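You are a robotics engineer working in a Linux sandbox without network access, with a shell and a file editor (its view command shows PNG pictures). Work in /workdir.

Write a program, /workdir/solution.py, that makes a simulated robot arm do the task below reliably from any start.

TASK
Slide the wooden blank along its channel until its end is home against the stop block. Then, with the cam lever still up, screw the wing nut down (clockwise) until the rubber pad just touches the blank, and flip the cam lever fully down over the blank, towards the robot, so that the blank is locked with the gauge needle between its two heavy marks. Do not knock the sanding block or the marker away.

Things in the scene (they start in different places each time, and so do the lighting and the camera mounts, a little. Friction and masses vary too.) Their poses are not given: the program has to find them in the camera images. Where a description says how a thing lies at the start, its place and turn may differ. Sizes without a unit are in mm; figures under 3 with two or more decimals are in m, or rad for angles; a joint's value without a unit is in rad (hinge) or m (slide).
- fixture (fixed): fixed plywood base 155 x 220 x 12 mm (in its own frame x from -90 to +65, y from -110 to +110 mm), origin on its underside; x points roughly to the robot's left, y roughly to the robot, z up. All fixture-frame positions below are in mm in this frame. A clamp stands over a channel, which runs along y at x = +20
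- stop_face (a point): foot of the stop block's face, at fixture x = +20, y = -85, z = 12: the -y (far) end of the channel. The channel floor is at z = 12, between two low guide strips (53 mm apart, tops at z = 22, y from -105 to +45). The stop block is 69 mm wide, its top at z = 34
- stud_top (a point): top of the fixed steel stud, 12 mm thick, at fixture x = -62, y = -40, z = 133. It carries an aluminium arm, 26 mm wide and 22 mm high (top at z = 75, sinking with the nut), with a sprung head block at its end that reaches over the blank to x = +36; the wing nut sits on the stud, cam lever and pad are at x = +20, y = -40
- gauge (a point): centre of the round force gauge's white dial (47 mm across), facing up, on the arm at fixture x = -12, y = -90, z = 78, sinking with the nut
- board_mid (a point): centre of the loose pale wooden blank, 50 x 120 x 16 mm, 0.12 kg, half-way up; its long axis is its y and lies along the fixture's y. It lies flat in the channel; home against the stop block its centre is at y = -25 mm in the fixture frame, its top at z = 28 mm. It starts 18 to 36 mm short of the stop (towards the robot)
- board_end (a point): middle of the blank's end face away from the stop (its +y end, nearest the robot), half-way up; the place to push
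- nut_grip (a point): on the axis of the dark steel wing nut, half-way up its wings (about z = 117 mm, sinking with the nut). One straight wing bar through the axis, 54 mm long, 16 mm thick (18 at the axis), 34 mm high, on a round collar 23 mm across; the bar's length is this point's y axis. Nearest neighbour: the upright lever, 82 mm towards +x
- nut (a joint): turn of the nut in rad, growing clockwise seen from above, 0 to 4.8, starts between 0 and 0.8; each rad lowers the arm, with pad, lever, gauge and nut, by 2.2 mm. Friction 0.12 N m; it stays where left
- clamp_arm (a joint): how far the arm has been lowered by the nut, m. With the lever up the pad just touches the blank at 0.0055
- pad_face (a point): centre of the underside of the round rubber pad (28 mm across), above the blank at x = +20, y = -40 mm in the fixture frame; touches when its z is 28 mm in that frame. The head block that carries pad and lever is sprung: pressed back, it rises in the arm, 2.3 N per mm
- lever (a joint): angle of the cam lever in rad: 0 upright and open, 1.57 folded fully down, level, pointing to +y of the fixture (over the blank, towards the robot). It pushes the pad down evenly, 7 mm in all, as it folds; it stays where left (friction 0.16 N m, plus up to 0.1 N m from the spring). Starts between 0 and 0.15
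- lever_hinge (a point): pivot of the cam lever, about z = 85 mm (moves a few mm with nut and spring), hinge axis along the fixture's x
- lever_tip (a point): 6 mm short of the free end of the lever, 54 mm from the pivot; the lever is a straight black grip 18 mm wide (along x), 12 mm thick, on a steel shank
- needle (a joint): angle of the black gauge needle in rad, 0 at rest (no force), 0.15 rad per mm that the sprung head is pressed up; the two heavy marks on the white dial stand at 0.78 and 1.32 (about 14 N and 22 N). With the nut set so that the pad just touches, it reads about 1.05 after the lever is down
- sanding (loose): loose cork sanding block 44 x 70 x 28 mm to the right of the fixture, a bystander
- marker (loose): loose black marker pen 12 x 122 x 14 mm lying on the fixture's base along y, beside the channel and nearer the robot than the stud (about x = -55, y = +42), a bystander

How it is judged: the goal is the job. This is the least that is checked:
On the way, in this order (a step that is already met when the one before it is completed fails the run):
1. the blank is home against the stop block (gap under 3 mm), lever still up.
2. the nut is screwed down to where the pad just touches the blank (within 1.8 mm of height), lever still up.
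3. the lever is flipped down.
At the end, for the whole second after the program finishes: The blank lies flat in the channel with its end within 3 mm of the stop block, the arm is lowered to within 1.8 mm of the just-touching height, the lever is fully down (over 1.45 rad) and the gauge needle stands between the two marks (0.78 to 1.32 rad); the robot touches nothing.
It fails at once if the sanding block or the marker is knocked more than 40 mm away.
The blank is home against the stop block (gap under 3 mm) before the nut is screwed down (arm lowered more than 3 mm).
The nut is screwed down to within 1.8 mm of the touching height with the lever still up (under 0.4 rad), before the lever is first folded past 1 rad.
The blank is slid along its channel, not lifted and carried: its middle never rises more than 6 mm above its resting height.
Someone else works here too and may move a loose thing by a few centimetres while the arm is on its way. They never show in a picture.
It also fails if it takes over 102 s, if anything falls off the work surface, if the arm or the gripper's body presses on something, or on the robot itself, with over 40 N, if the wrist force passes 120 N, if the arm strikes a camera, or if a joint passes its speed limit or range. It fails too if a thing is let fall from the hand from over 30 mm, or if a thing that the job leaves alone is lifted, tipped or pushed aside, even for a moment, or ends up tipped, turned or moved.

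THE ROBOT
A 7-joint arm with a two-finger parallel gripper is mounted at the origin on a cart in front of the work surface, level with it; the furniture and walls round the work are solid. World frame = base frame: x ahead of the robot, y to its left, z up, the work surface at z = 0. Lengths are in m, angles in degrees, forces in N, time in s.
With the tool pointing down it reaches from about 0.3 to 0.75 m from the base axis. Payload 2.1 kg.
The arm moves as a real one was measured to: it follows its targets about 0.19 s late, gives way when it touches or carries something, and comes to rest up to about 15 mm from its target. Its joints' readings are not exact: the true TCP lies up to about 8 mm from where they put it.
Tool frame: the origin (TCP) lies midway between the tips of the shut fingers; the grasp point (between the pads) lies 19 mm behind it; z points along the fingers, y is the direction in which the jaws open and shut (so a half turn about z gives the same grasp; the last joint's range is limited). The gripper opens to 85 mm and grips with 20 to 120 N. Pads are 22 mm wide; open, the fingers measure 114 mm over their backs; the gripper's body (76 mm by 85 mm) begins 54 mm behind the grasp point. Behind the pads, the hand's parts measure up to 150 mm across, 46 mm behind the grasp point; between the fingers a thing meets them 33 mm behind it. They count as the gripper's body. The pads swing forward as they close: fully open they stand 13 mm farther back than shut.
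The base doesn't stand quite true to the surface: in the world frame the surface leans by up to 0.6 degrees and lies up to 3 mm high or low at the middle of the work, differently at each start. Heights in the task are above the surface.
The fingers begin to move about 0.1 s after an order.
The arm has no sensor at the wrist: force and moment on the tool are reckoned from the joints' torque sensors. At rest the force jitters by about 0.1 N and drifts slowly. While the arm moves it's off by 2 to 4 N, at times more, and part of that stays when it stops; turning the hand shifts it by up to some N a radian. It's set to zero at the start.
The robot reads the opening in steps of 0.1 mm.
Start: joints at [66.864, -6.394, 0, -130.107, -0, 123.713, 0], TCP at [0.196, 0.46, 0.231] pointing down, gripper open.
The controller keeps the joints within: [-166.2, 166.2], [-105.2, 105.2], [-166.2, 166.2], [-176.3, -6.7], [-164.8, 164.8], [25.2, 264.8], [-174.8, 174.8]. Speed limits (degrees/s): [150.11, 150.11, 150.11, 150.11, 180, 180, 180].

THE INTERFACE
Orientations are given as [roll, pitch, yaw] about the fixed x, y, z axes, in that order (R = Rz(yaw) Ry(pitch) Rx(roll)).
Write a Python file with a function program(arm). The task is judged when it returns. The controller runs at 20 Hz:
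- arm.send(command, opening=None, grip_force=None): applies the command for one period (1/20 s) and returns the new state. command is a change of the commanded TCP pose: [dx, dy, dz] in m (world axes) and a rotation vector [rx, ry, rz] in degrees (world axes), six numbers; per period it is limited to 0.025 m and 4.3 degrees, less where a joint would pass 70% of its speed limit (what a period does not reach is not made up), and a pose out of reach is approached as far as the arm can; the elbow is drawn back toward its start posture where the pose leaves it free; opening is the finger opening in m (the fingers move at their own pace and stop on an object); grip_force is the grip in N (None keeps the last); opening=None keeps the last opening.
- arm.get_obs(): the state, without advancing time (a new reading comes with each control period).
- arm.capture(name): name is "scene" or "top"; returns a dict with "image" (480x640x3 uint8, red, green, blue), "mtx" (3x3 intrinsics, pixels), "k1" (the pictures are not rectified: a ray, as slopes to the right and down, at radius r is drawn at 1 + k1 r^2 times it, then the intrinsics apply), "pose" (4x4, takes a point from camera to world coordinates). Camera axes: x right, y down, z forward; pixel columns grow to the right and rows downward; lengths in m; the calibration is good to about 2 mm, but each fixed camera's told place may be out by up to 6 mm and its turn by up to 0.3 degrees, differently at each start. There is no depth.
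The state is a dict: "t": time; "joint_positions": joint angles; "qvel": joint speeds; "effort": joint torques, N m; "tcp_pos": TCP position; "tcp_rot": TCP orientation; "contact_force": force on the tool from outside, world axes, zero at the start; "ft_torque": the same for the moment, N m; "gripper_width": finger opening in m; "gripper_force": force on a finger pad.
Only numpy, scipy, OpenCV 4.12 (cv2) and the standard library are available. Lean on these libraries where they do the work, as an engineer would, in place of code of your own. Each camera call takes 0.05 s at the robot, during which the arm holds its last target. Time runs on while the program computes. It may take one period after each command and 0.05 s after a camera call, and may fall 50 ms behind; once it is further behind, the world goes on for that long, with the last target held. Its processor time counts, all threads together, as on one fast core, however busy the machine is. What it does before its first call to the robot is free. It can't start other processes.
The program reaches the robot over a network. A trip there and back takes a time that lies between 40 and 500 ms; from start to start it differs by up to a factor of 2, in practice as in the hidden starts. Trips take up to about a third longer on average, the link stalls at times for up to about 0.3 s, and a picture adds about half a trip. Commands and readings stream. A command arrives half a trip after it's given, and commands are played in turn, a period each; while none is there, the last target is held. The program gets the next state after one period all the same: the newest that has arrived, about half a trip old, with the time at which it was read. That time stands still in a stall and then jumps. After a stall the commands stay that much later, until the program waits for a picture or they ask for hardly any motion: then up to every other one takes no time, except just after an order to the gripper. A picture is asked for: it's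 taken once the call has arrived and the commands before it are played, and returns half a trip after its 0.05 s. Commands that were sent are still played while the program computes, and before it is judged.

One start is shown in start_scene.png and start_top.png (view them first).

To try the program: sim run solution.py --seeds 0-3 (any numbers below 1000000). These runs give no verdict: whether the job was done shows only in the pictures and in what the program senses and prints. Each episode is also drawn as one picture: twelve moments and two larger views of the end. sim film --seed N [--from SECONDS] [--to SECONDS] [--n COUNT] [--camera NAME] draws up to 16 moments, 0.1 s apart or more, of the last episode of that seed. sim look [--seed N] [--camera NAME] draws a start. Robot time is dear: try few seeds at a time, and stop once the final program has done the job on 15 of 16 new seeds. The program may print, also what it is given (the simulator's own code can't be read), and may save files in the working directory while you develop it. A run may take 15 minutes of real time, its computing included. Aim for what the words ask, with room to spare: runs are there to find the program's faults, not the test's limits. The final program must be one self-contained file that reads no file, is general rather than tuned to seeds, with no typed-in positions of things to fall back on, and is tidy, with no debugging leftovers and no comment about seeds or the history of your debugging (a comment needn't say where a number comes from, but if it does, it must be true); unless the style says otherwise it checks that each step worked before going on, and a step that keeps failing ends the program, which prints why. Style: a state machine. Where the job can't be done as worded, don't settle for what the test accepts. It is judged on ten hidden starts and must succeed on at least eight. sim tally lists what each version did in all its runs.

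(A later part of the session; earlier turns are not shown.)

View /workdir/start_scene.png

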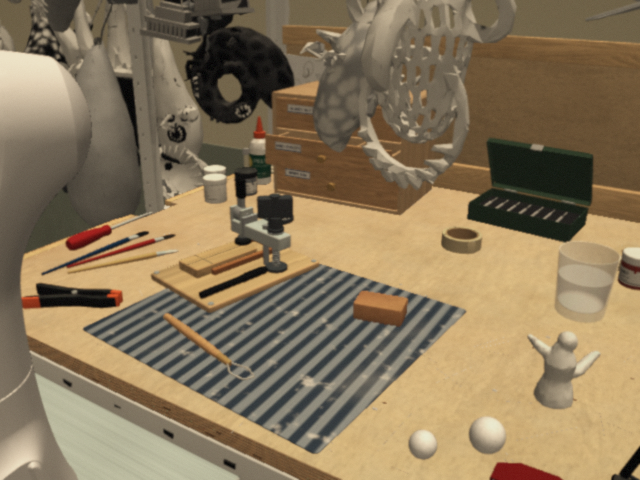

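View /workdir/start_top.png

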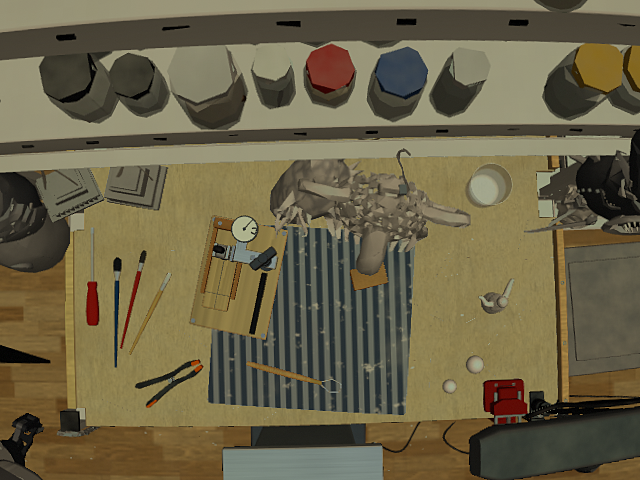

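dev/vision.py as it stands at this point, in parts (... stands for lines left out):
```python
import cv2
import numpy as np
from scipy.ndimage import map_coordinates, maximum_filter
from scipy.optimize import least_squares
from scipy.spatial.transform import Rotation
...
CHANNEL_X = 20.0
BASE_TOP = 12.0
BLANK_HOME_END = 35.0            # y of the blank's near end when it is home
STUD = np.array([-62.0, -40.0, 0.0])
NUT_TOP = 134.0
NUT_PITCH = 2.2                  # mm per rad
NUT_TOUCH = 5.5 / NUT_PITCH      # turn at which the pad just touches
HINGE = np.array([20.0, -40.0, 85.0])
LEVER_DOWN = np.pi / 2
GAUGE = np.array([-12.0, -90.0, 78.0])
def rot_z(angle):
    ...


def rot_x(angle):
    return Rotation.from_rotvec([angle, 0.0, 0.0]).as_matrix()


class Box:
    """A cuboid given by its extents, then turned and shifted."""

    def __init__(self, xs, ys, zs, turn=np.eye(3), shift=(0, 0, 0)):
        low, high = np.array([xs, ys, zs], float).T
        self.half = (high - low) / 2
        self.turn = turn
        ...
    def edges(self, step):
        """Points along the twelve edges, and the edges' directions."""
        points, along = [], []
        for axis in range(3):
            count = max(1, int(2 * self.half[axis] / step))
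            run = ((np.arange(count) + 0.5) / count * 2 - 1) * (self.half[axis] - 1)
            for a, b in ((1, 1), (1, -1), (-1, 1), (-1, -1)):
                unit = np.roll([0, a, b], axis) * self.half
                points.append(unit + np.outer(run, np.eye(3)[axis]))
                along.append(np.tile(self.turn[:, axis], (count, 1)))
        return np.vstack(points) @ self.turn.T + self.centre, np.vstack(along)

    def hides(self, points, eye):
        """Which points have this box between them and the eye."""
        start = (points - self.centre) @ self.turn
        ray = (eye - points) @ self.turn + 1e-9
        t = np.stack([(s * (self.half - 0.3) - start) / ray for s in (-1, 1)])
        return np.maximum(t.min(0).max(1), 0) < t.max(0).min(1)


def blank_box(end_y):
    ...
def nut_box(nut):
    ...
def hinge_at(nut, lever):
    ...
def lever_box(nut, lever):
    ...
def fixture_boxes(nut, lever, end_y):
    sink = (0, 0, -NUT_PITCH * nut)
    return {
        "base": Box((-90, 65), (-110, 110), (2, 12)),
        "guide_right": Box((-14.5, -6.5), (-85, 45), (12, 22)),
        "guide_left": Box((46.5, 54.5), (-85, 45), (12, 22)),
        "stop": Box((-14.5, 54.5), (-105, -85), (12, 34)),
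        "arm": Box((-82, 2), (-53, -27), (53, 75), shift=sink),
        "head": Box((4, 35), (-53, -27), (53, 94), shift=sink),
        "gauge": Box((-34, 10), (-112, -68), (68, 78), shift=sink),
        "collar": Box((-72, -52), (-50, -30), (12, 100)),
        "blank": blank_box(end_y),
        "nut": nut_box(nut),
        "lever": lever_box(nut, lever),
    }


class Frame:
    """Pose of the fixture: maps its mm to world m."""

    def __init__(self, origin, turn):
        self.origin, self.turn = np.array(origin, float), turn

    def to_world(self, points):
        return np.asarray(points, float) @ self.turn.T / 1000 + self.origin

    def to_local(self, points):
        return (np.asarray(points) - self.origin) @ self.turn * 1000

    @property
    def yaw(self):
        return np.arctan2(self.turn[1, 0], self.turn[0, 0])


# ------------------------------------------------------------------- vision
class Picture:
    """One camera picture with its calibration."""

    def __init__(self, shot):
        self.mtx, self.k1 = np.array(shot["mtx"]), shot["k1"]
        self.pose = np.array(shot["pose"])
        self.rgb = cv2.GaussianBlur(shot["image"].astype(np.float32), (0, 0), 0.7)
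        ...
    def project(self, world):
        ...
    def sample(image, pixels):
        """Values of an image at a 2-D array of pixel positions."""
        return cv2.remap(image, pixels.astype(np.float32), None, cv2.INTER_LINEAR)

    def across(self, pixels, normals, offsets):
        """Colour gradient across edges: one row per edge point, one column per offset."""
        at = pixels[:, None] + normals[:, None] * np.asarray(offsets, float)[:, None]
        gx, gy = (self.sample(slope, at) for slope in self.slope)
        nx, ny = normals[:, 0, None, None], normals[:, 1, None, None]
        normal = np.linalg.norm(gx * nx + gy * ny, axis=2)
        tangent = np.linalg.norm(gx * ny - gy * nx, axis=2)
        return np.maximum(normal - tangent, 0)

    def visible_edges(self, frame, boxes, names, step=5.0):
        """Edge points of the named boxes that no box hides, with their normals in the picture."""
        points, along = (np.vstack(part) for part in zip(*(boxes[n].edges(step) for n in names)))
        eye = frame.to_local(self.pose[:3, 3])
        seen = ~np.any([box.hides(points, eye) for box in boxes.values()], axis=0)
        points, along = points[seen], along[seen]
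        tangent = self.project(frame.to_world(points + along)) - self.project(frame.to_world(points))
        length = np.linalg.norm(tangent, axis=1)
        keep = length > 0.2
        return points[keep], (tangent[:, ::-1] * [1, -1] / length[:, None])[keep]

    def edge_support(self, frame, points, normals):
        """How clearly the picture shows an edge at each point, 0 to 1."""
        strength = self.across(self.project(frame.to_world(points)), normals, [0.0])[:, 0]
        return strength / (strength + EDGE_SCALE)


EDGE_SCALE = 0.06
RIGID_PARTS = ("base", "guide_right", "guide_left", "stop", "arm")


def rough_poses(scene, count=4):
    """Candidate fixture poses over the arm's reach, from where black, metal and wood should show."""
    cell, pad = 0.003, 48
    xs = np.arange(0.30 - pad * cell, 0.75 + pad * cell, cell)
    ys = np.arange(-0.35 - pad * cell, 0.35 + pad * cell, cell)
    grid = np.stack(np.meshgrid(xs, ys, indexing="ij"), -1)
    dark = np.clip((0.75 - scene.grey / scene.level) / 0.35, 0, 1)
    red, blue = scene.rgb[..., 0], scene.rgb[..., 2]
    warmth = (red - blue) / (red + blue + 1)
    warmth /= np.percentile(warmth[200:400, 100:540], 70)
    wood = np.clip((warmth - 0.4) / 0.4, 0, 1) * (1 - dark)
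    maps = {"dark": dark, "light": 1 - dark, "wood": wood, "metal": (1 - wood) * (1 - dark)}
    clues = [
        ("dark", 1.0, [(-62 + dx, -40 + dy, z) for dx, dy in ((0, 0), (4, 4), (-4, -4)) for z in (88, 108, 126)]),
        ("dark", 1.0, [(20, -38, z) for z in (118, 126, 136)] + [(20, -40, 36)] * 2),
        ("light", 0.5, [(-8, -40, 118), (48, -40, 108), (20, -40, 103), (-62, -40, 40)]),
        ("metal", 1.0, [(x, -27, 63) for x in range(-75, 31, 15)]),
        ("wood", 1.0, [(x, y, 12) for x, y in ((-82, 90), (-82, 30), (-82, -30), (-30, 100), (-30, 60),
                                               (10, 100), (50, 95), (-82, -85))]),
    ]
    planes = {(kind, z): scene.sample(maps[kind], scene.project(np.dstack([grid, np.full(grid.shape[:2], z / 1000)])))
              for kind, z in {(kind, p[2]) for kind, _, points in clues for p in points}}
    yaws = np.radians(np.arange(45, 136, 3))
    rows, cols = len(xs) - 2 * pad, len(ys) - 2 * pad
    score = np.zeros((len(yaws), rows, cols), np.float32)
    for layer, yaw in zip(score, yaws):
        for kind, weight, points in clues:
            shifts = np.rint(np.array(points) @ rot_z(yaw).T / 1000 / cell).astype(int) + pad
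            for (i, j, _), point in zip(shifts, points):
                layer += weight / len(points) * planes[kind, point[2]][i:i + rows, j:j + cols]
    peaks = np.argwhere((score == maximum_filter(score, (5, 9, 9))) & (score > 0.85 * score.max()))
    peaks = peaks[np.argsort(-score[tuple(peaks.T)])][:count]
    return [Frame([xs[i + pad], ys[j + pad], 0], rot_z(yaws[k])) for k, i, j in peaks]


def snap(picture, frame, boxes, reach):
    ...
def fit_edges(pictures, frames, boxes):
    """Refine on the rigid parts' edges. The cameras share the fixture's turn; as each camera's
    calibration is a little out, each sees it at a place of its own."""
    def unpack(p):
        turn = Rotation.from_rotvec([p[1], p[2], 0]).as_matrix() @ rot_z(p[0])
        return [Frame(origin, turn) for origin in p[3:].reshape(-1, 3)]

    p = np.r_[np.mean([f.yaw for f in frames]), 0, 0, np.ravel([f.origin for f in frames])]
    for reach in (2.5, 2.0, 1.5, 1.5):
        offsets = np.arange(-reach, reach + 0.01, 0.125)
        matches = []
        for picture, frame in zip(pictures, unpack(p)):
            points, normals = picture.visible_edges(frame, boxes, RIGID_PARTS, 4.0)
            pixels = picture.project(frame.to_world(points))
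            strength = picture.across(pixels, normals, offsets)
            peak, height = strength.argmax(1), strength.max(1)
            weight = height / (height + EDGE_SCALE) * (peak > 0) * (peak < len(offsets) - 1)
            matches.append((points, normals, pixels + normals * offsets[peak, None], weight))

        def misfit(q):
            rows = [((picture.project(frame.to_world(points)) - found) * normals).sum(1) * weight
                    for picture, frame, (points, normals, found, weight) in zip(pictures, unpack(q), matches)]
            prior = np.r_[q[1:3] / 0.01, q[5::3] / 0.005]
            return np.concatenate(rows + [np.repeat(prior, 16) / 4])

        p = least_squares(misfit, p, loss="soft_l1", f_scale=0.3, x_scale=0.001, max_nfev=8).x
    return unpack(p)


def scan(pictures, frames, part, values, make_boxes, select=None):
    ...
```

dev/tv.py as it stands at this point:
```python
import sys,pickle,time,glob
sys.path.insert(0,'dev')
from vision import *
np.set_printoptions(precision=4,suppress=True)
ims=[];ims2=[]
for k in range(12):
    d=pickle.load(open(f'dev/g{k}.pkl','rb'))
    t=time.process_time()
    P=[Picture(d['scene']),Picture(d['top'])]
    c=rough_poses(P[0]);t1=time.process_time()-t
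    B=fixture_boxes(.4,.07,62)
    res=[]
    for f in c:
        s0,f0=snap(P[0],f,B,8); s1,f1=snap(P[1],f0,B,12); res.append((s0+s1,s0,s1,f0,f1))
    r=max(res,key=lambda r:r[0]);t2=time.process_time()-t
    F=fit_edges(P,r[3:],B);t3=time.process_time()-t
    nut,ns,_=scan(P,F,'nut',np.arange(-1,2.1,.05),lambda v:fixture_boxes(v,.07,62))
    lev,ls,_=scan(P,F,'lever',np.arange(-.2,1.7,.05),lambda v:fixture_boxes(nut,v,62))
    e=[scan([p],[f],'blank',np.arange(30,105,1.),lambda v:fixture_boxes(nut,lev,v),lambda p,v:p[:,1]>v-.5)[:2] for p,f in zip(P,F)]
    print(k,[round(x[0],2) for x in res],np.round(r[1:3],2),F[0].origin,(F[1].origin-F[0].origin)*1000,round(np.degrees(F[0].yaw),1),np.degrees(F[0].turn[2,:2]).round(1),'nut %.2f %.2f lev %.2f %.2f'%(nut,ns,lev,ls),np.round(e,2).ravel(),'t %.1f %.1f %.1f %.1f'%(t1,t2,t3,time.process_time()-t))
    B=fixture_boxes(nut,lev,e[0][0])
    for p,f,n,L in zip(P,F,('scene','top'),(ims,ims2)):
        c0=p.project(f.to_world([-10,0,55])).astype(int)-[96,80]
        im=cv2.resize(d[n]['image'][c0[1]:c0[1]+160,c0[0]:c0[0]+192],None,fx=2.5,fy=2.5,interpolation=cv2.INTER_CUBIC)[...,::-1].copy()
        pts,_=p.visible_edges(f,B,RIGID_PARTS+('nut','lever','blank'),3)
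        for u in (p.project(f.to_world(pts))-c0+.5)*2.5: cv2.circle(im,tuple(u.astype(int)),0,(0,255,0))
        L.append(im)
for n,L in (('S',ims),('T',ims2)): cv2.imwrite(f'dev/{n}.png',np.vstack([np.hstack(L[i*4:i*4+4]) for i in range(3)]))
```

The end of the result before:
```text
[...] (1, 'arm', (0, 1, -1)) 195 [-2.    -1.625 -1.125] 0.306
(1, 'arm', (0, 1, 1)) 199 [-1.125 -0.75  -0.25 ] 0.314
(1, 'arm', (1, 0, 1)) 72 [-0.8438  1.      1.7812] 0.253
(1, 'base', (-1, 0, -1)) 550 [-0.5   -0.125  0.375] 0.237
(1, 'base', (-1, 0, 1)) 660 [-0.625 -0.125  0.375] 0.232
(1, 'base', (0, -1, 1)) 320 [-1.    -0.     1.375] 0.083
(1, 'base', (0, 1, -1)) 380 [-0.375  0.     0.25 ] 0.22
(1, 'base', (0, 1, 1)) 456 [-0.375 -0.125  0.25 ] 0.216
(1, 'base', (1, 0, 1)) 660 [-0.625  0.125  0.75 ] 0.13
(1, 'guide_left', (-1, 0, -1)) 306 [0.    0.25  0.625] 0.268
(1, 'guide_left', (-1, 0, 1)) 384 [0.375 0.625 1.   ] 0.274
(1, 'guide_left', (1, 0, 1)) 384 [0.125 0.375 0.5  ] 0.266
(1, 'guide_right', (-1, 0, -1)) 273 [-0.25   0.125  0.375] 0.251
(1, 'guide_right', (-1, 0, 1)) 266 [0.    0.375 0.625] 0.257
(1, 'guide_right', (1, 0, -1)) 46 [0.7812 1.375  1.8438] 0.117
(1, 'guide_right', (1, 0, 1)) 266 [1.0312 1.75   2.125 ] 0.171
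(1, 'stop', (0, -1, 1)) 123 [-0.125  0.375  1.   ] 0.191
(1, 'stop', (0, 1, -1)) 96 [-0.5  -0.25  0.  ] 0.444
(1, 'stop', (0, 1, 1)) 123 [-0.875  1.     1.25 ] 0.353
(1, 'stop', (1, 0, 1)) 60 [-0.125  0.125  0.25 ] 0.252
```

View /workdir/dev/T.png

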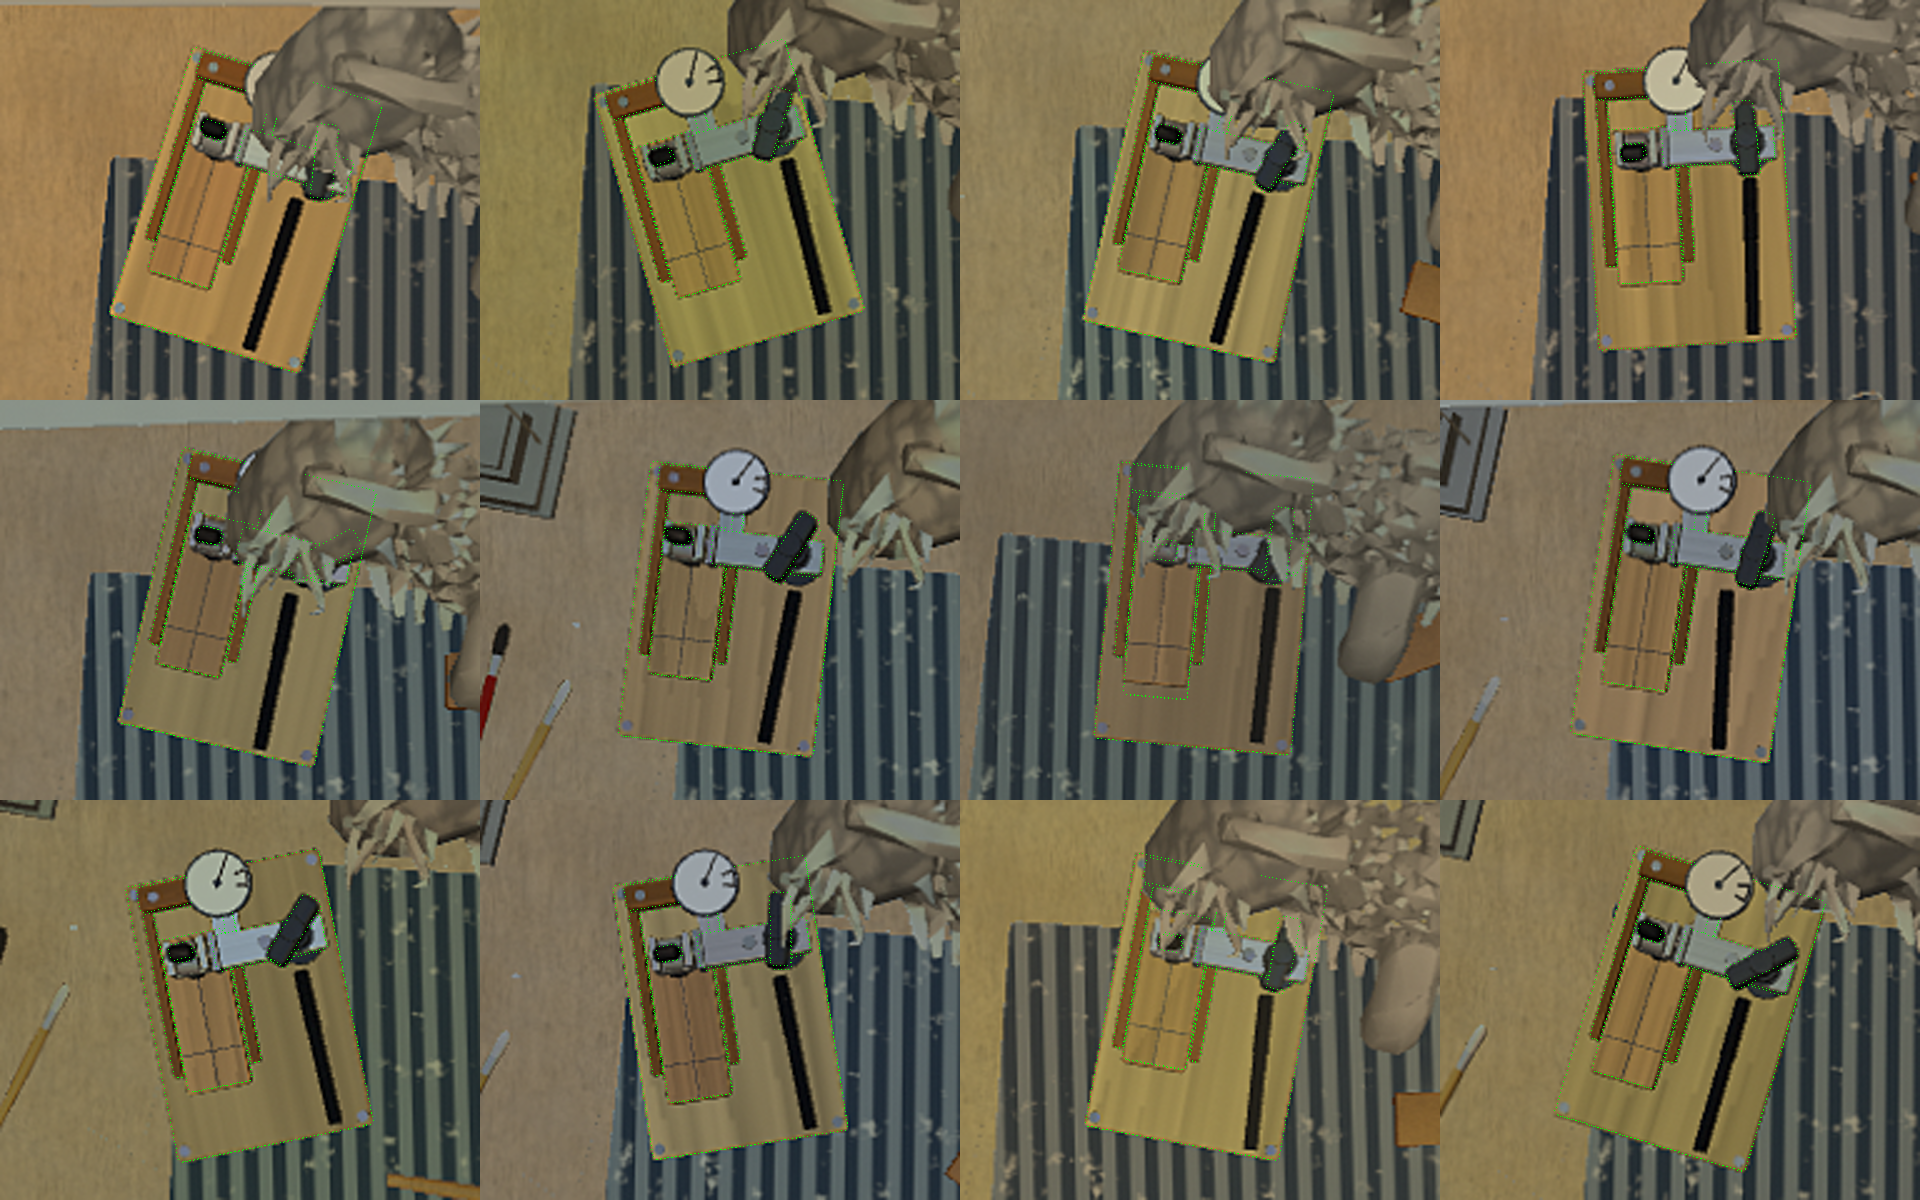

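```bash
cd /workdir; cat > solution.py <<'E'
"""Slide the blank home, set the wing nut, and lock the cam lever.

The fixture is found by fitting a box model to both cameras. Its pose in the arm's own
readings is then sharpened by touch: height from the base, length from the stop, and
the stud's axis from turning the nut. Job, at the end of the file, is the state machine.
"""
from collections import Counter, deque

import cv2
import numpy as np
from scipy.ndimage import maximum_filter
from scipy.optimize import least_squares
from scipy.spatial.transform import Rotation

cv2.setNumThreads(1)

# ---------------------------------------------------------------- the fixture
# Fixture frame, mm and rad.
X, Y, Z = np.eye(3)
CHANNEL_X = 20.0
BASE_TOP = 12.0
BLANK_TOP = 28.0
BLANK_HOME = 35.0                # y of the blank's near end when it is home
STUD = np.array([-62.0, -40.0, 0.0])
NUT_PITCH = 2.2                  # mm per rad; at turn 0 the bar lies along y
NUT_TOUCH = 5.5 / NUT_PITCH      # turn at which the pad just touches
HINGE = np.array([20.0, -40.0, 85.0])
LEVER_DOWN = np.pi / 2
LEVER_HALF_THICKNESS = 6.0
CAM_THROW = 7.0
GAUGE = np.array([-12.0, -90.0, 78.0])
NEEDLE_MARKS = (0.78, 1.32)
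NEEDLE_MIDDLE = 1.05             # reading at which the needle points along -x


def rot_x(angle):
    return Rotation.from_rotvec(angle * X).as_matrix()


def rot_z(angle):
    return Rotation.from_rotvec(angle * Z).as_matrix()


class Frame:
    """Pose of the fixture: maps its mm to world m."""

    def __init__(self, origin, turn):
        self.origin, self.turn = np.array(origin, float), turn
        self.yaw = np.arctan2(turn[1, 0], turn[0, 0])

    def to_world(self, points):
        return np.asarray(points, float) @ self.turn.T / 1000 + self.origin

    def to_local(self, points):
        return (np.asarray(points) - self.origin) @ self.turn * 1000


class Box:
    """A cuboid given by its extents, then turned and shifted."""

    def __init__(self, xs, ys, zs, turn=np.eye(3), shift=(0, 0, 0)):
        low, high = np.array([xs, ys, zs], float).T
        self.half = (high - low) / 2
        self.turn = turn
        self.centre = turn @ (high + low) / 2 + shift

    def corners(self):
        return (2 * np.array(list(np.ndindex(2, 2, 2))) - 1) * self.half @ self.turn.T + self.centre

    def edges(self, step):
        """Points along the twelve edges, and the edges' directions."""
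        points, along = [], []
        for axis, unit in enumerate((X, Y, Z)):
            count = max(1, int(2 * self.half[axis] / step))
            run = ((np.arange(count) + 0.5) / count * 2 - 1) * (self.half[axis] - 1)
            for a, b in ((1, 1), (1, -1), (-1, 1), (-1, -1)):
                points.append(np.roll([0, a, b], axis) * self.half + np.outer(run, unit))
                along.append(np.tile(unit, (count, 1)))
        return np.vstack(points) @ self.turn.T + self.centre, np.vstack(along) @ self.turn.T

    def hides(self, points, eye):
        """Which points have this box between them and the eye."""
        start = (points - self.centre) @ self.turn
        ray = (eye - points) @ self.turn + 1e-9
        t = np.stack([(side * (self.half - 0.3) - start) / ray for side in (-1, 1)])
        return np.maximum(t.min(0).max(1), 0) < t.max(0).min(1)


def hinge_at(nut, lever):
    """The pivot sinks with the nut, and rises with the cam once the pad bears on the blank."""
    drop = NUT_PITCH * nut
    rise = max(0.0, drop + CAM_THROW * lever / LEVER_DOWN - NUT_PITCH * NUT_TOUCH)
    return HINGE + (rise - drop) * Z


def blank_box(end):
    return Box((-4.5, 44.5), (end - 119.5, end - 0.5), (12, 27.5))


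def nut_box(nut):
    return Box((-7, 7), (-26, 26), (100.5, 133.5), rot_z(-nut), STUD - NUT_PITCH * nut * Z)


def lever_box(nut, lever):
    return Box((-7.5, 7.5), (-5, 5), (29, 59.5), rot_x(-lever), hinge_at(nut, lever))


def fixture_boxes(nut=0.4, lever=0.07, end=62.0):
    """The fixture as it shows in pictures; the defaults are the middles of the starting ranges."""
    sink = -NUT_PITCH * nut * Z
    return {
        "base": Box((-90, 65), (-110, 110), (2.5, 12)),
        "guide_right": Box((-14.5, -6.5), (-85, 45), (12.5, 22)),
        "guide_left": Box((46.5, 54.5), (-85, 45), (12.5, 22)),
        "stop": Box((-14.5, 54.5), (-105, -85), (12.5, 34)),
        "arm": Box((-82, 2), (-52.5, -27.5), (54, 75), shift=sink),
        "head": Box((4, 35), (-53, -27), (53, 94), shift=sink),
        "gauge": Box((-34, 10), (-112, -68), (68, 78), shift=sink),
        "stud": Box((-72, -52), (-50, -30), (12, 100)),
        "blank": blank_box(end),
        "nut": nut_box(nut),
        "lever": lever_box(nut, lever),
    }


# --------------------------------------------------------------------- vision
RIGID_PARTS = ("base", "guide_right", "guide_left", "stop", "arm")
EDGE_SCALE = 0.06                # relative gradient per pixel that counts as half an edge
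BENCH = np.s_[200:400, 100:540]  # part of a picture that gauges the lighting


class Picture:
    """One camera picture with its calibration."""

    def __init__(self, shot):
        self.mtx, self.k1, self.pose = np.array(shot["mtx"]), shot["k1"], np.array(shot["pose"])
        self.rgb = cv2.GaussianBlur(shot["image"].astype(np.float32), (0, 0), 0.7)
        self.grey = self.rgb.mean(2)
        self.level = float(np.median(self.grey[BENCH]))
        light = cv2.GaussianBlur(self.grey, (0, 0), 4)[..., None] + 0.25 * self.level
        self.slope = [cv2.Sobel(self.rgb, cv2.CV_32F, dx, 1 - dx, scale=1 / 8) / light for dx in (1, 0)]

    def project(self, world):
        p = (world - self.pose[:3, 3]) @ self.pose[:3, :3]
        s = p[..., :2] / p[..., 2:]
        s = s * (1 + self.k1 * (s * s).sum(-1, keepdims=True))
        return s @ self.mtx[:2, :2].T + self.mtx[:2, 2]

    @staticmethod
    def sample(image, pixels):
        """Values of an image at a 2-D array of pixel positions."""
        return cv2.remap(image, pixels.astype(np.float32), None, cv2.INTER_LINEAR)

    def across(self, pixels, normals, offsets):
        """Colour gradient across edges: one row per edge point, one column per offset."""
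        at = pixels[:, None] + normals[:, None] * np.asarray(offsets, float)[:, None]
        gx, gy = (self.sample(slope, at) for slope in self.slope)
        nx, ny = normals[:, 0, None, None], normals[:, 1, None, None]
        normal = np.linalg.norm(gx * nx + gy * ny, axis=2)
        tangent = np.linalg.norm(gx * ny - gy * nx, axis=2)
        return np.maximum(normal - tangent, 0)

    def visible_edges(self, frame, boxes, names, step):
        """Edge points of the named boxes that no box hides, with their normals in the picture."""
        points, along = (np.vstack(part) for part in zip(*(boxes[name].edges(step) for name in names)))
        eye = frame.to_local(self.pose[:3, 3])
        seen = ~np.any([box.hides(points, eye) for box in boxes.values()], axis=0)
        points, along = points[seen], along[seen]
        tangent = self.project(frame.to_world(points + along)) - self.project(frame.to_world(points))
        length = np.linalg.norm(tangent, axis=1)
        keep = length > 0.2
        return points[keep], (tangent[:, ::-1] * [1, -1] / length[:, None])[keep]

    def dark_outline(self, frame, box):
        """How well a box's outline encloses something dark (up to 1), allowing for a small shift."""
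        corners = self.project(frame.to_world(box.corners())).astype(np.float32)
        hull = cv2.convexHull(corners)[:, 0]
        sides = np.roll(hull, -1, 0) - hull
        lengths = np.linalg.norm(sides, axis=1)
        outward = sides[:, ::-1] * [1, -1] / lengths[:, None]
        pixels = (hull[:, None] + sides[:, None] * np.linspace(0.05, 0.95, 10)[:, None]).reshape(-1, 2)
        at = pixels[:, None] + pixel_shifts(2.0, 0.5)
        gx, gy = (self.sample(slope, at)[..., 0] for slope in self.slope)
        normals = np.repeat(outward, 10, 0)
        rise = gx * normals[:, :1] + gy * normals[:, 1:]
        return np.average(rise / (abs(rise) + 2 * EDGE_SCALE), 0, np.repeat(lengths, 10)).max()


def pixel_shifts(reach, step):
    run = np.arange(-reach, reach + step / 2, step)
    return np.stack(np.meshgrid(run, run), -1).reshape(-1, 2)


def rough_poses(scene, count=5):
    """Candidate fixture poses over the arm's reach, from where black, metal and wood should show."""
    cell, pad = 0.003, 48
    xs = np.arange(0.30 - pad * cell, 0.75 + pad * cell, cell)
    ys = np.arange(-0.35 - pad * cell, 0.35 + pad * cell, cell)
    grid = np.stack(np.meshgrid(xs, ys, [0.0], indexing="ij"), -1)[:, :, 0]
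    dark = np.clip((0.75 - scene.grey / scene.level) / 0.35, 0, 1)
    red, blue = scene.rgb[..., 0], scene.rgb[..., 2]
    warmth = (red - blue) / (red + blue + 1)
    wood = np.clip((warmth / np.percentile(warmth[BENCH], 70) - 0.4) / 0.4, 0, 1) * (1 - dark)
    maps = {"dark": dark, "light": 1 - dark, "wood": wood, "metal": (1 - wood) * (1 - dark)}
    clues = [
        ("dark", 1.0, [(-62 + d, -40 + d, z) for d in (-4, 0, 4) for z in (88, 108, 126)]),  # nut
        ("dark", 1.0, [(20, -38, z) for z in (118, 126, 136)]),                              # lever
        ("dark", 0.7, [(20, -40, 36), (-62, -28, 14), (-74, -40, 14)]),                      # pad, stud's foot
        ("light", 0.5, [(-8, -40, 118), (48, -40, 108), (20, -40, 103), (-62, -40, 36)]),
        ("metal", 1.0, [(x, -27, 63) for x in range(-75, 31, 15)]),
        ("wood", 1.0, [(x, y, 12) for x, y in ((-82, 100), (-82, 40), (-82, -10), (-82, -85),
                                               (-30, 100), (-30, 60), (10, 100), (55, 100))]),
    ]
    planes = {(kind, z): scene.sample(maps[kind], scene.project(grid + z / 1000 * Z))
              for kind, z in {(kind, point[2]) for kind, _, points in clues for point in points}}
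    yaws = np.radians(np.arange(45, 136, 3))
    rows, cols = len(xs) - 2 * pad, len(ys) - 2 * pad
    score = np.zeros((len(yaws), rows, cols), np.float32)
    for layer, yaw in zip(score, yaws):
        for kind, weight, points in clues:
            shifts = np.rint(np.array(points) @ rot_z(yaw).T / 1000 / cell).astype(int) + pad
            for (i, j, _), point in zip(shifts, points):
                layer += weight / len(points) * planes[kind, point[2]][i:i + rows, j:j + cols]
    peaks = np.argwhere((score == maximum_filter(score, (5, 9, 9))) & (score >= 0.85 * score.max()))
    peaks = peaks[np.argsort(-score[tuple(peaks.T)])][:count]
    return [Frame([xs[i + pad], ys[j + pad], 0], rot_z(yaws[k])) for k, i, j in peaks]


def snap(picture, frame, boxes, reach, swing):
    """The pose within `reach` pixels and `swing` degrees that a picture supports best, with its support."""
    shifts = pixel_shifts(reach, 1.0)
    offsets = np.arange(-1.5 * reach, 1.5 * reach + 0.6, 0.5)
    trials = []
    for turn in np.radians(np.arange(-swing, swing + 0.1, 1.5)):
        trial = Frame(frame.origin, rot_z(frame.yaw + turn))
        points, normals = picture.visible_edges(trial, boxes, RIGID_PARTS + ("nut", "lever"), 8.0)
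        strength = picture.across(picture.project(trial.to_world(points)), normals, offsets)
        index = np.rint((normals @ shifts.T - offsets[0]) / 0.5).astype(int)
        support = np.take_along_axis(strength / (strength + EDGE_SCALE), index, 1).mean(0)
        trials.append((support.max(), trial.turn, shifts[support.argmax()]))
    support, turn, shift = max(trials, key=lambda trial: trial[0])
    pixels_per_mm = (picture.project(frame.origin + np.array([X, Y]) / 1000) - picture.project(frame.origin)).T
    return support, Frame(frame.origin + np.r_[np.linalg.solve(pixels_per_mm, shift), 0] / 1000, turn)


def fit_edges(pictures, frames, boxes):
    """Refine on the rigid parts' edges. The cameras share the fixture's turn; as each camera's
    calibration is a little out, each sees it at a place of its own."""
    def unpack(p):
        turn = Rotation.from_rotvec([p[1], p[2], 0]).as_matrix() @ rot_z(p[0])
        return [Frame(origin, turn) for origin in p[3:].reshape(-1, 3)]

    def misfit(p, matches):
        rows = [((picture.project(frame.to_world(points)) - found) * normals).sum(1) * weight
                for picture, frame, (points, normals, found, weight) in zip(pictures, unpack(p), matches)]
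        level = np.r_[p[1:3] / 0.005, p[5::3] / 0.003]
        return np.concatenate(rows + [np.repeat(level, 100) / 10])  # split up, so that the loss can't discount it

    pose = np.r_[np.mean([frame.yaw for frame in frames]), 0, 0, np.ravel([frame.origin for frame in frames])]
    for reach in (2.5, 2.0, 1.5, 1.5):
        offsets = np.arange(-reach, reach + 0.01, 0.125)
        matches = []
        for picture, frame in zip(pictures, unpack(pose)):
            points, normals = picture.visible_edges(frame, boxes, RIGID_PARTS, 4.0)
            pixels = picture.project(frame.to_world(points))
            strength = picture.across(pixels, normals, offsets)
            peak, height = strength.argmax(1), strength.max(1)
            weight = height / (height + EDGE_SCALE) * (peak > 0) * (peak < len(offsets) - 1)
            matches.append((points, normals, pixels + normals * offsets[peak, None], weight))
        pose = least_squares(misfit, pose, args=(matches,), loss="soft_l1", f_scale=0.3,
                             x_scale=0.001, max_nfev=8).x
    return unpack(pose)


def find_fixture(scene, top):
    """The fixture's pose as each camera sees it, and the mean support of its edges (0 to 1)."""
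    boxes = fixture_boxes()
    trials = []
    for rough in rough_poses(scene):
        _, near = snap(scene, rough, boxes, 10, 6)
        scene_support, in_scene = snap(scene, near, boxes, 4, 3)
        top_support, in_top = snap(top, in_scene, boxes, 12, 3)
        trials.append(((scene_support + top_support) / 2, in_scene, in_top))
    support, *frames = max(trials, key=lambda trial: trial[0])
    return fit_edges((scene, top), frames, boxes), support


def outline_scores(views, boxes):
    """For each trial box of a black part, its outline's score over (picture, frame) views."""
    return np.array([np.mean([picture.dark_outline(frame, box) for picture, frame in views]) for box in boxes])


def find_blank_end(picture, frame):
    """y of the blank's near end, from the edges of its end face and of the sides next to it."""
    ends = np.arange(BLANK_HOME - 6, 110, 0.5)
    boxes = {"blank": blank_box(0.0)}
    points, normals = picture.visible_edges(frame, boxes, ["blank"], 2.5)
    keep = points[:, 1] > -1
    points, normals = points[keep], normals[keep]
    pixels = picture.project(frame.to_world(points + ends[:, None, None] * Y))
    strength = picture.across(pixels.reshape(-1, 2), np.tile(normals, (len(ends), 1)), [0.0])
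    support = (strength / (strength + 2 * EDGE_SCALE)).reshape(len(ends), -1).mean(1)
    return ends[support.argmax()]


def read_needle(top, frame, nut):
    """The gauge's reading, or None if the dial is hidden from above."""
    readings = np.arange(-0.4, 2 * np.pi - 0.4, 0.02)
    bearings = np.pi + NEEDLE_MIDDLE - readings
    rays = np.c_[np.cos(bearings), np.sin(bearings), 0 * bearings]
    centre = GAUGE - NUT_PITCH * nut * Z
    near = top.project(frame.to_world(centre)) + pixel_shifts(1.5, 0.25)
    hub = near[top.sample(cv2.GaussianBlur(top.grey, (0, 0), 0.7), near[None]).argmin()]
    pixels = top.project(frame.to_world(centre + rays[:, None] * np.arange(6, 14.1, 0.5)[:, None]))
    shade = top.sample(top.grey, pixels + hub - top.project(frame.to_world(centre))).mean(1)
    white = np.median(shade)
    away = abs(readings - readings[shade.argmin()]) > 0.6
    if white < 1.3 * top.level or shade.min() > 0.88 * white or np.percentile(shade[away], 10) < 0.92 * white:
        return None
    return float(np.average(readings[~away], weights=np.maximum(0.95 * white - shade[~away], 0)))


# --------------------------------------------------------------------- motion
PERIOD = 0.05
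TRIM_GAIN = 1.6                  # 1/s, on the position error that joint friction leaves
TRIM_LIMIT = 20.0                # mm


class Hand:
    """Moves the downward-pointing tool in the fixture frame (mm).

    `turn` is the hand's clockwise turn seen from above, in rad; at 0 the jaws open along x.
    The command is the goal plus a trim that takes out the arm's tracking error.
    """

    def __init__(self, arm, frame):
        self.arm, self.frame = arm, frame
        self.state = arm.get_obs()
        self.sent = np.array(self.state["tcp_pos"], float)
        self.goal, self.trim = self.position, np.zeros(3)
        self.turn = self.measured_turn(0.0)
        self.forces = deque([self.state["contact_force"]], maxlen=5)

    @property
    def position(self):
        return self.frame.to_local(self.state["tcp_pos"])

    @property
    def width(self):
        return 1000 * self.state["gripper_width"]

    def measured_turn(self, near):
        turn = self.frame.yaw - np.pi / 2 - np.radians(self.state["tcp_rot"][2])
        return near + (turn - near + np.pi) % (2 * np.pi) - np.pi

    def force(self, count):
        """Mean of the last readings of the force on the tool, in fixture axes."""
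        return np.mean(list(self.forces)[-count:], 0) @ self.frame.turn

    def shift_frame(self, offset):
        """Take in that the fixture lies `offset` from where it was thought to."""
        self.frame = Frame(self.frame.to_world(offset), self.frame.turn)
        self.goal = self.goal - offset

    def step(self, goal=None, turn=None, error=(0, 0, 0), opening=None, grip=None):
        """One control period; `error` is the part of the tracking error to be trimmed away."""
        self.goal = self.goal if goal is None else np.array(goal, float)
        turn = self.turn if turn is None else turn
        self.trim = np.clip(self.trim + TRIM_GAIN * PERIOD * np.asarray(error), -TRIM_LIMIT, TRIM_LIMIT)
        target = self.frame.to_world(self.goal + self.trim)
        command = np.r_[target - self.sent, 0, 0, np.degrees(self.turn - turn)]
        self.state = self.arm.send(command, None if opening is None else opening / 1000, grip)
        self.sent, self.turn = target, turn
        self.forces.append(self.state["contact_force"])

    def wait(self, seconds):
        for _ in range(round(seconds / PERIOD)):
            self.step()

    def stop(self):
        """Wait until the arm has caught up with its commands and stands still."""
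        self.wait(0.25)
        recent = deque(maxlen=4)
        for _ in range(30):
            before = self.state["t"]
            self.step()
            if self.state["t"] > before:
                recent.append(np.r_[self.position, 50 * self.measured_turn(self.turn)])
            if len(recent) == 4 and np.ptp(recent, axis=0).max() < 0.8:
                return

    def move(self, goal, turn=None, speed=200.0, opening=None):
        """A smooth, straight move through free space."""
        start, first_turn = self.goal, self.turn
        travel = np.asarray(goal) - start
        swing = 0.0 if turn is None else turn - first_turn
        seconds = max(0.4, 1.5 * np.linalg.norm(travel) / speed, 1.5 * abs(swing) / np.radians(80))
        for s in np.linspace(0, 1, int(np.ceil(seconds / PERIOD)) + 1)[1:]:
            ease = s * s * (3 - 2 * s)
            self.step(start + ease * travel, first_turn + ease * swing, opening=opening)
            opening = None

    def settle(self, tolerance=1.5, seconds=2.0):
        """Trim until the tool stands at the goal; returns the distance that is left."""
        self.stop()
        for _ in range(round(seconds / PERIOD)):
            error = self.goal - self.position
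            if np.linalg.norm(error) < tolerance:
                break
            self.step(error=error)
        self.wait(0.2)
        return np.linalg.norm(self.goal - self.position)

    def probe(self, direction, distance, speed, limit):
        """Creep along a line until `limit` N resist. Returns where it met something, or None."""
        start, rest = self.goal, self.force(5)
        steps = int(np.ceil(distance / speed / PERIOD))
        for i in range(1, steps + 9):
            error = start - self.position
            self.step(start + direction * distance * min(1, i / steps),
                      error=error - direction * (error @ direction))
            if (rest - self.force(2)) @ direction > limit:
                self.wait(0.2)
                contact = self.position
                self.goal = self.goal + direction * ((contact - self.goal) @ direction)
                return contact
        return None

    def set_fingers(self, opening, grip):
        """Open or shut the fingers and wait until they stand."""
        self.step(opening=opening, grip=grip)
        self.wait(0.5)
        widths = deque(maxlen=8)
        for _ in range(40):
            self.step()
            widths.append(self.width)
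            if len(widths) == 8 and np.ptp(widths) < 0.4:
                return

    def wrist_angle(self, goal, turn):
        """The last joint's angle, in degrees, to be expected at another pose."""
        here, there = self.state["tcp_pos"], self.frame.to_world(goal)
        bearing = np.arctan2(there[1], there[0]) - np.arctan2(here[1], here[0])
        return self.state["joint_positions"][6] + np.degrees(bearing + turn - self.turn)


# -------------------------------------------------------------------- the job
PAD_HALF_WIDTH = 11.0
CLEAR_Z = 175.0                  # fingertips pass over nut and lever
LOOK_Z = 80.0                    # fingertips leave the blank in the scene camera's view
PUSH_Z = BASE_TOP + 5.0
NUT_GRIP_Z = 109.0               # fingertips, with the nut at turn 0
NUT_OPENING = 50.0
NUT_GRIP_FORCE = 40.0
LEVER_RADIUS = 45.0              # where the fingertips bear on the lever
TRIES = 3
TIME_LIMIT = 92.0                # no further step is begun after this


class StepFailed(Exception):
    """A step's check failed; `resume` is the state from which to try again."""

    def __init__(self, reason, resume):
        super().__init__(reason)
        self.resume = resume


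class Job:
    """The state machine. Each state returns the next, or raises StepFailed."""

    def __init__(self, arm):
        self.arm = arm
        self.hand = None
        self.seen_at = {}        # the fixture's frame as each camera sees it
        self.nut = None
        self.blank_end = None

    def run(self):
        state, failures = self.survey, Counter()
        while state is not None:
            if self.arm.get_obs()["t"] > TIME_LIMIT:
                return self.give_up(f"out of time before {state.__name__}")
            try:
                state = state()
            except StepFailed as failure:
                print(f"{state.__name__}: {failure}")
                failures[state] += 1
                if failure.resume is None or failures[state] >= TRIES:
                    return self.give_up(f"{state.__name__} failed: {failure}")
                state = failure.resume

    def give_up(self, reason):
        print(f"Job not done: {reason}")
        if self.hand is not None:
            self.rise()
            self.hand.stop()

    def look(self, camera):
        return Picture(self.arm.capture(camera)), self.seen_at[camera]

    def rise(self, height=CLEAR_Z):
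        x, y, z = self.hand.goal
        if z < height - 5:
            self.hand.move((x, y, height))

    def survey(self):
        """Find the fixture and its moving parts while the arm is out of the way."""
        scene, top = Picture(self.arm.capture("scene")), Picture(self.arm.capture("top"))
        (in_scene, in_top), support = find_fixture(scene, top)
        if support < 0.4 or np.linalg.norm((in_scene.origin - in_top.origin)[:2]) > 0.03:
            raise StepFailed(f"no clear view of the fixture (support {support:.2f})", self.survey)
        self.seen_at = {"scene": in_scene, "top": in_top}
        turns = np.arange(0, 0.81, 0.05)
        self.nut = turns[outline_scores([(scene, in_scene), (top, in_top)], map(nut_box, turns)).argmax()]
        self.blank_end = find_blank_end(scene, in_scene)
        origin = (in_scene.origin + in_top.origin) / 2 * (X + Y)
        self.hand = Hand(self.arm, Frame(origin, rot_z(in_top.yaw)))
        return self.reach_blank

    def reach_blank(self):
        """Lower the shut fingers behind the blank, and take the height of the base by touch."""
        hand = self.hand
        self.rise()
        hand.move((CHANNEL_X, 95, CLEAR_Z), turn=0.0, speed=300, opening=0)
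        hand.move((CHANNEL_X, 95, LOOK_Z))
        hand.stop()
        self.blank_end = find_blank_end(*self.look("scene"))
        behind = max(self.blank_end + PAD_HALF_WIDTH + 15, 72)
        # With the blank far out there is no base left behind it: its own top gives the height.
        y, surface = (behind, BASE_TOP) if behind < 106 else (self.blank_end - 25, BLANK_TOP)
        hand.move((CHANNEL_X, y, BLANK_TOP + 14))
        hand.settle(2.5)
        contact = hand.probe(-Z, hand.goal[2] - surface + 22, 15, 6)
        if contact is None or abs(contact[2] - surface) > 10:
            raise StepFailed(f"the surface was not where expected (touched at {contact})", self.reach_blank)
        hand.shift_frame((contact[2] - surface) * Z)
        if surface == BLANK_TOP:
            hand.move((CHANNEL_X, y, BLANK_TOP + 14))
            hand.move((CHANNEL_X, behind, BLANK_TOP + 14))
            hand.settle(2.5)
        hand.move((CHANNEL_X, behind, PUSH_Z))
        hand.settle()
        return self.push_blank

    def push_blank(self):
        """Push until the stop block resists, which also places the fixture along y."""
        hand = self.hand
        home = BLANK_HOME + PAD_HALF_WIDTH
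        contact = hand.probe(-Y, hand.goal[1] - home + 30, 18, 9)
        stopped = contact is not None and abs(contact[1] - home) < 15
        hand.move(hand.goal + 15 * Y)
        self.rise(LOOK_Z)
        hand.stop()
        gap = find_blank_end(*self.look("scene")) - BLANK_HOME
        if not stopped or gap > 3:
            raise StepFailed(f"the blank is not home (gap {gap:.1f} mm, resisted at {contact})", self.reach_blank)
        hand.shift_frame((contact[1] - home) * Y)
        return self.grip_nut

    def grip_nut(self):
        """Grip the wing bar, from the side that leaves the wrist most room for the turn."""
        hand = self.hand
        above = STUD + CLEAR_Z * Z
        half_turns = min((0.0, -np.pi), key=lambda extra: max(
            abs(hand.wrist_angle(above, nut + extra)) for nut in (self.nut, NUT_TOUCH)))
        self.rise()
        hand.move(above, turn=self.nut + half_turns, opening=NUT_OPENING)
        hand.move(STUD + 150 * Z)
        hand.settle()
        gap = find_blank_end(*self.look("scene")) - BLANK_HOME
        if gap > 5:
            raise StepFailed(f"the blank has been moved (gap {gap:.1f} mm)", self.reach_blank)
        height = NUT_GRIP_Z - NUT_PITCH * self.nut
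        if hand.probe(-Z, hand.goal[2] - height, 35, 9) is not None:
            raise StepFailed("the fingers landed on the nut", self.grip_nut)
        hand.settle()
        hand.set_fingers(0, NUT_GRIP_FORCE)
        if not 13 < hand.width < 22:
            width = hand.width
            hand.set_fingers(NUT_OPENING, NUT_GRIP_FORCE)
            raise StepFailed(f"the wing bar is not between the pads (width {width:.1f} mm)", self.grip_nut)
        return self.turn_nut

    def turn_nut(self):
        """Turn to the touching height, following the nut down and yielding towards its axis."""
        hand = self.hand
        first_turn, swing = hand.turn, NUT_TOUCH - self.nut
        normals, places, widths = [], [], []
        for s in np.linspace(0, 1, int(np.ceil((1.0 + 1.5 * abs(swing)) / PERIOD))):
            ease = s * s * (3 - 2 * s)
            jaws = rot_z(-hand.measured_turn(hand.turn)) @ X
            normals.append(jaws[:2])
            places.append(jaws @ (hand.position - STUD))
            widths.append(hand.width)
            goal = hand.goal + 2 * PERIOD * jaws * (jaws @ (hand.position - hand.goal))
            goal[2] = NUT_GRIP_Z - NUT_PITCH * (self.nut + ease * swing)
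            hand.step(goal, first_turn + ease * swing)
        hand.stop()
        self.nut += hand.measured_turn(hand.turn) - first_turn
        hand.set_fingers(NUT_OPENING, NUT_GRIP_FORCE)
        self.rise()
        # The shut jaws stay centred on the stud's axis, whichever way they face.
        if np.ptp(widths) < 4 and abs(swing) > 1:
            hand.shift_frame(np.r_[np.linalg.lstsq(np.array(normals), places, rcond=None)[0], 0])
        return self.check_nut

    def check_nut(self):
        """From behind the lever, see that the bar has come round with the hand."""
        hand = self.hand
        hand.move((HINGE[0], HINGE[1] - 32, CLEAR_Z), turn=0.0, opening=0)
        hand.stop()
        view = self.look("scene")
        turns = np.arange(0, np.pi, 0.05)
        scores = outline_scores([view], map(nut_box, turns))
        # Seen end-on, two mirrored turns look alike, so the expected one need only be about the best.
        if abs(self.nut - NUT_TOUCH) > 0.3 or scores[abs(turns - NUT_TOUCH) < 0.3].max() < 0.85 * scores.max():
            self.nut = turns[scores.argmax()]
            raise StepFailed(f"the nut stands at {self.nut:.2f} rad", self.grip_nut)
        return self.fold_lever

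    def fingertips_on_lever(self, angle):
        """The TCP position at which the fingertips' front edge bears on the lever's back."""
        edge = rot_x(-angle) @ [0, -LEVER_HALF_THICKNESS, LEVER_RADIUS]
        return hinge_at(self.nut, angle) + edge - PAD_HALF_WIDTH * Y

    def fold_lever(self):
        """Sweep the shut fingertips round the pivot, then press the lever onto its stop."""
        hand = self.hand
        start = self.fingertips_on_lever(0.0) - 15 * Y
        self.rise()
        hand.move((start[0], start[1], CLEAR_Z), turn=0.0, opening=0)
        hand.move(start + 30 * Z)
        hand.settle(2.5)
        if hand.probe(-Z, 30, 35, 9) is not None:
            raise StepFailed("the fingers landed on the lever", self.fold_lever)
        hand.settle()
        rest = hand.force(5)
        hand.move(self.fingertips_on_lever(0.0), speed=40)
        angles = np.linspace(0, 1.35, 60)
        path = np.array([self.fingertips_on_lever(angle) for angle in angles])
        for point in path:
            nearest = np.linalg.norm(path - hand.position, axis=1).argmin()
            error = path[nearest] - hand.position
            along = rot_x(-angles[nearest]) @ Y
            hand.step(point, error=error - along * (error @ along))
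            if np.linalg.norm(hand.force(2) - rest) > 30:
                hand.move(hand.position - 10 * along)
                raise StepFailed("the lever jams", self.fold_lever)
        contact = hand.probe(-Z, 40, 15, 16, rest)
        if contact is None:
            raise StepFailed("the fingers missed the lever", self.fold_lever)
        return self.check_lock

    def check_lock(self):
        """Stand clear, and look at the lever, the blank and the gauge."""
        hand = self.hand
        self.rise()
        hand.move((CHANNEL_X + 60, 150, CLEAR_Z), speed=300)
        hand.stop()
        scene, top = self.look("scene"), self.look("top")
        angles = np.arange(0, 1.8, 0.03)
        lever = angles[outline_scores([scene], (lever_box(self.nut, angle) for angle in angles)).argmax()]
        if lever < 1.45:
            raise StepFailed(f"the lever stands at {lever:.2f} rad", self.fold_lever)
        gap = find_blank_end(*scene) - BLANK_HOME
        if gap > 3:
            raise StepFailed(f"the blank is locked {gap:.1f} mm short of the stop", None)
        needle = read_needle(*top, self.nut)
        if needle is not None and not NEEDLE_MARKS[0] < needle < NEEDLE_MARKS[1]:
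            raise StepFailed(f"the needle reads {needle:.2f} rad, outside the marks", None)
        reading = "hidden from the camera" if needle is None else f"{needle:.2f} rad"
        print(f"Locked: gap {gap:.1f} mm, nut {self.nut:.2f} rad, lever {lever:.2f} rad, needle {reading}")
        return None


def program(arm):
    Job(arm).run()
E
python3 - <<'E'
s=open('/workdir/solution.py').read()
s=s.replace('''speed, limit):
        """Creep along a line until `limit` N resist. Returns where it met something, or None."""
        start, rest = self.goal, self.force(5)
''','''speed, limit, rest=None):
        """Creep along a line until it is resisted by `limit` N more than the force at `rest`.
        Returns where it met something, or None."""
        start = self.goal
        rest = self.force(5) if rest is None else rest
''')
open('/workdir/solution.py','w').write(s)
E
cat > dev/tv.py <<'E'
import sys,pickle,time,glob
sys.path.insert(0,'.')
from solution import *
np.set_printoptions(precision=3,suppress=True,linewidth=160)
for k in range(12):
    d=pickle.load(open(f'dev/g{k}.pkl','rb'))
    t=time.process_time()
    P=[Picture(d['scene']),Picture(d['top'])]
    F,s=find_fixture(*P);V=list(zip(P,F));t=time.process_time()-t
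    T=np.arange(-1,2.1,.05);A=np.arange(-.2,1.7,.03)
    n=[T[outline_scores(v,map(nut_box,T)).argmax()] for v in (V[:1],V[1:],V)]
    l=A[outline_scores(V[:1],(lever_box(n[2],a) for a in A)).argmax()]
    print(k,'%.2f'%s,F[0].origin,((F[1].origin-F[0].origin)*1000).round(1),round(np.degrees(F[0].yaw),1),'nut',np.array(n),'lev %.2f'%l,[float(find_blank_end(*v)) for v in V],read_needle(*V[1],n[2]),'t %.1f'%t)
E
OMP_NUM_THREADS=1 python3 dev/tv.py
```

```text
0 0.55 [0.569 0.058 0.003] [-0.7  1.5 -5. ] 72.9 nut [-0.05  0.05  0.  ] lev -0.02 [70.5, 109.5] None t 0.3
1 0.58 [0.502 0.056 0.001] [-3.1 10.1 -5. ] 105.4 nut [0.5  0.55 0.55] lev -0.05 [60.0, 109.5] 0.047458956583876756 t 0.3
2 0.59 [ 0.532  0.066 -0.001] [10.1 -2.6 -3.3] 75.7 nut [0.15 0.3  0.25] lev 0.10 [63.5, 109.5] None t 0.4
3 0.58 [ 0.51   0.062 -0.004] [ 3.1 -7.2 -0. ] 93.1 nut [-0.05  0.   -0.05] lev 0.16 [59.0, 109.5] 0.19592693074126782 t 0.5
4 0.55 [ 0.573  0.047 -0.001] [-3.9 -0.1 -1.5] 75.3 nut [ 0.55 -0.65  0.55] lev 0.16 [58.5, 109.5] None t 0.6
5 0.58 [0.556 0.136 0.   ] [ 4.1 -0.3 -1.3] 82.7 nut [0.45 0.45 0.45] lev 0.19 [59.0, 62.0] -0.027722232550615292 t 0.6
6 0.50 [0.548 0.007 0.006] [-2.7 -7.9 -7.2] 85.9 nut [0.4  0.65 0.5 ] lev 0.01 [64.0, 109.5] None t 0.6
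7 0.54 [0.551 0.111 0.003] [ 3.3  3.2 -5.4] 80.7 nut [0.1  0.15 0.15] lev 0.04 [67.5, 109.5] 0.041301457029135666 t 0.5
8 0.56 [ 0.482  0.119 -0.   ] [-2.   0.3 -0.7] 99.9 nut [0.7 0.7 0.7] lev 0.07 [58.5, 109.5] 0.03201443305593799 t 0.5
9 0.59 [0.516 0.09  0.002] [12.2  0.7 -5.3] 99.5 nut [0.15 0.1  0.1 ] lev 0.19 [68.0, 109.5] 0.06739662056651938 t 0.6
10 0.50 [0.533 0.013 0.004] [-1.2  0.1 -5.6] 77.8 nut [0.1 0.1 0.1] lev 0.10 [54.0, 109.5] None t 0.3
11 0.52 [ 0.517  0.105 -0.006] [-2.8 -2.  -2.9] 73.8 nut [1.2 0.8 0.8] lev 0.07 [69.0, 109.0] 0.039327067777758934 t 0.3
```

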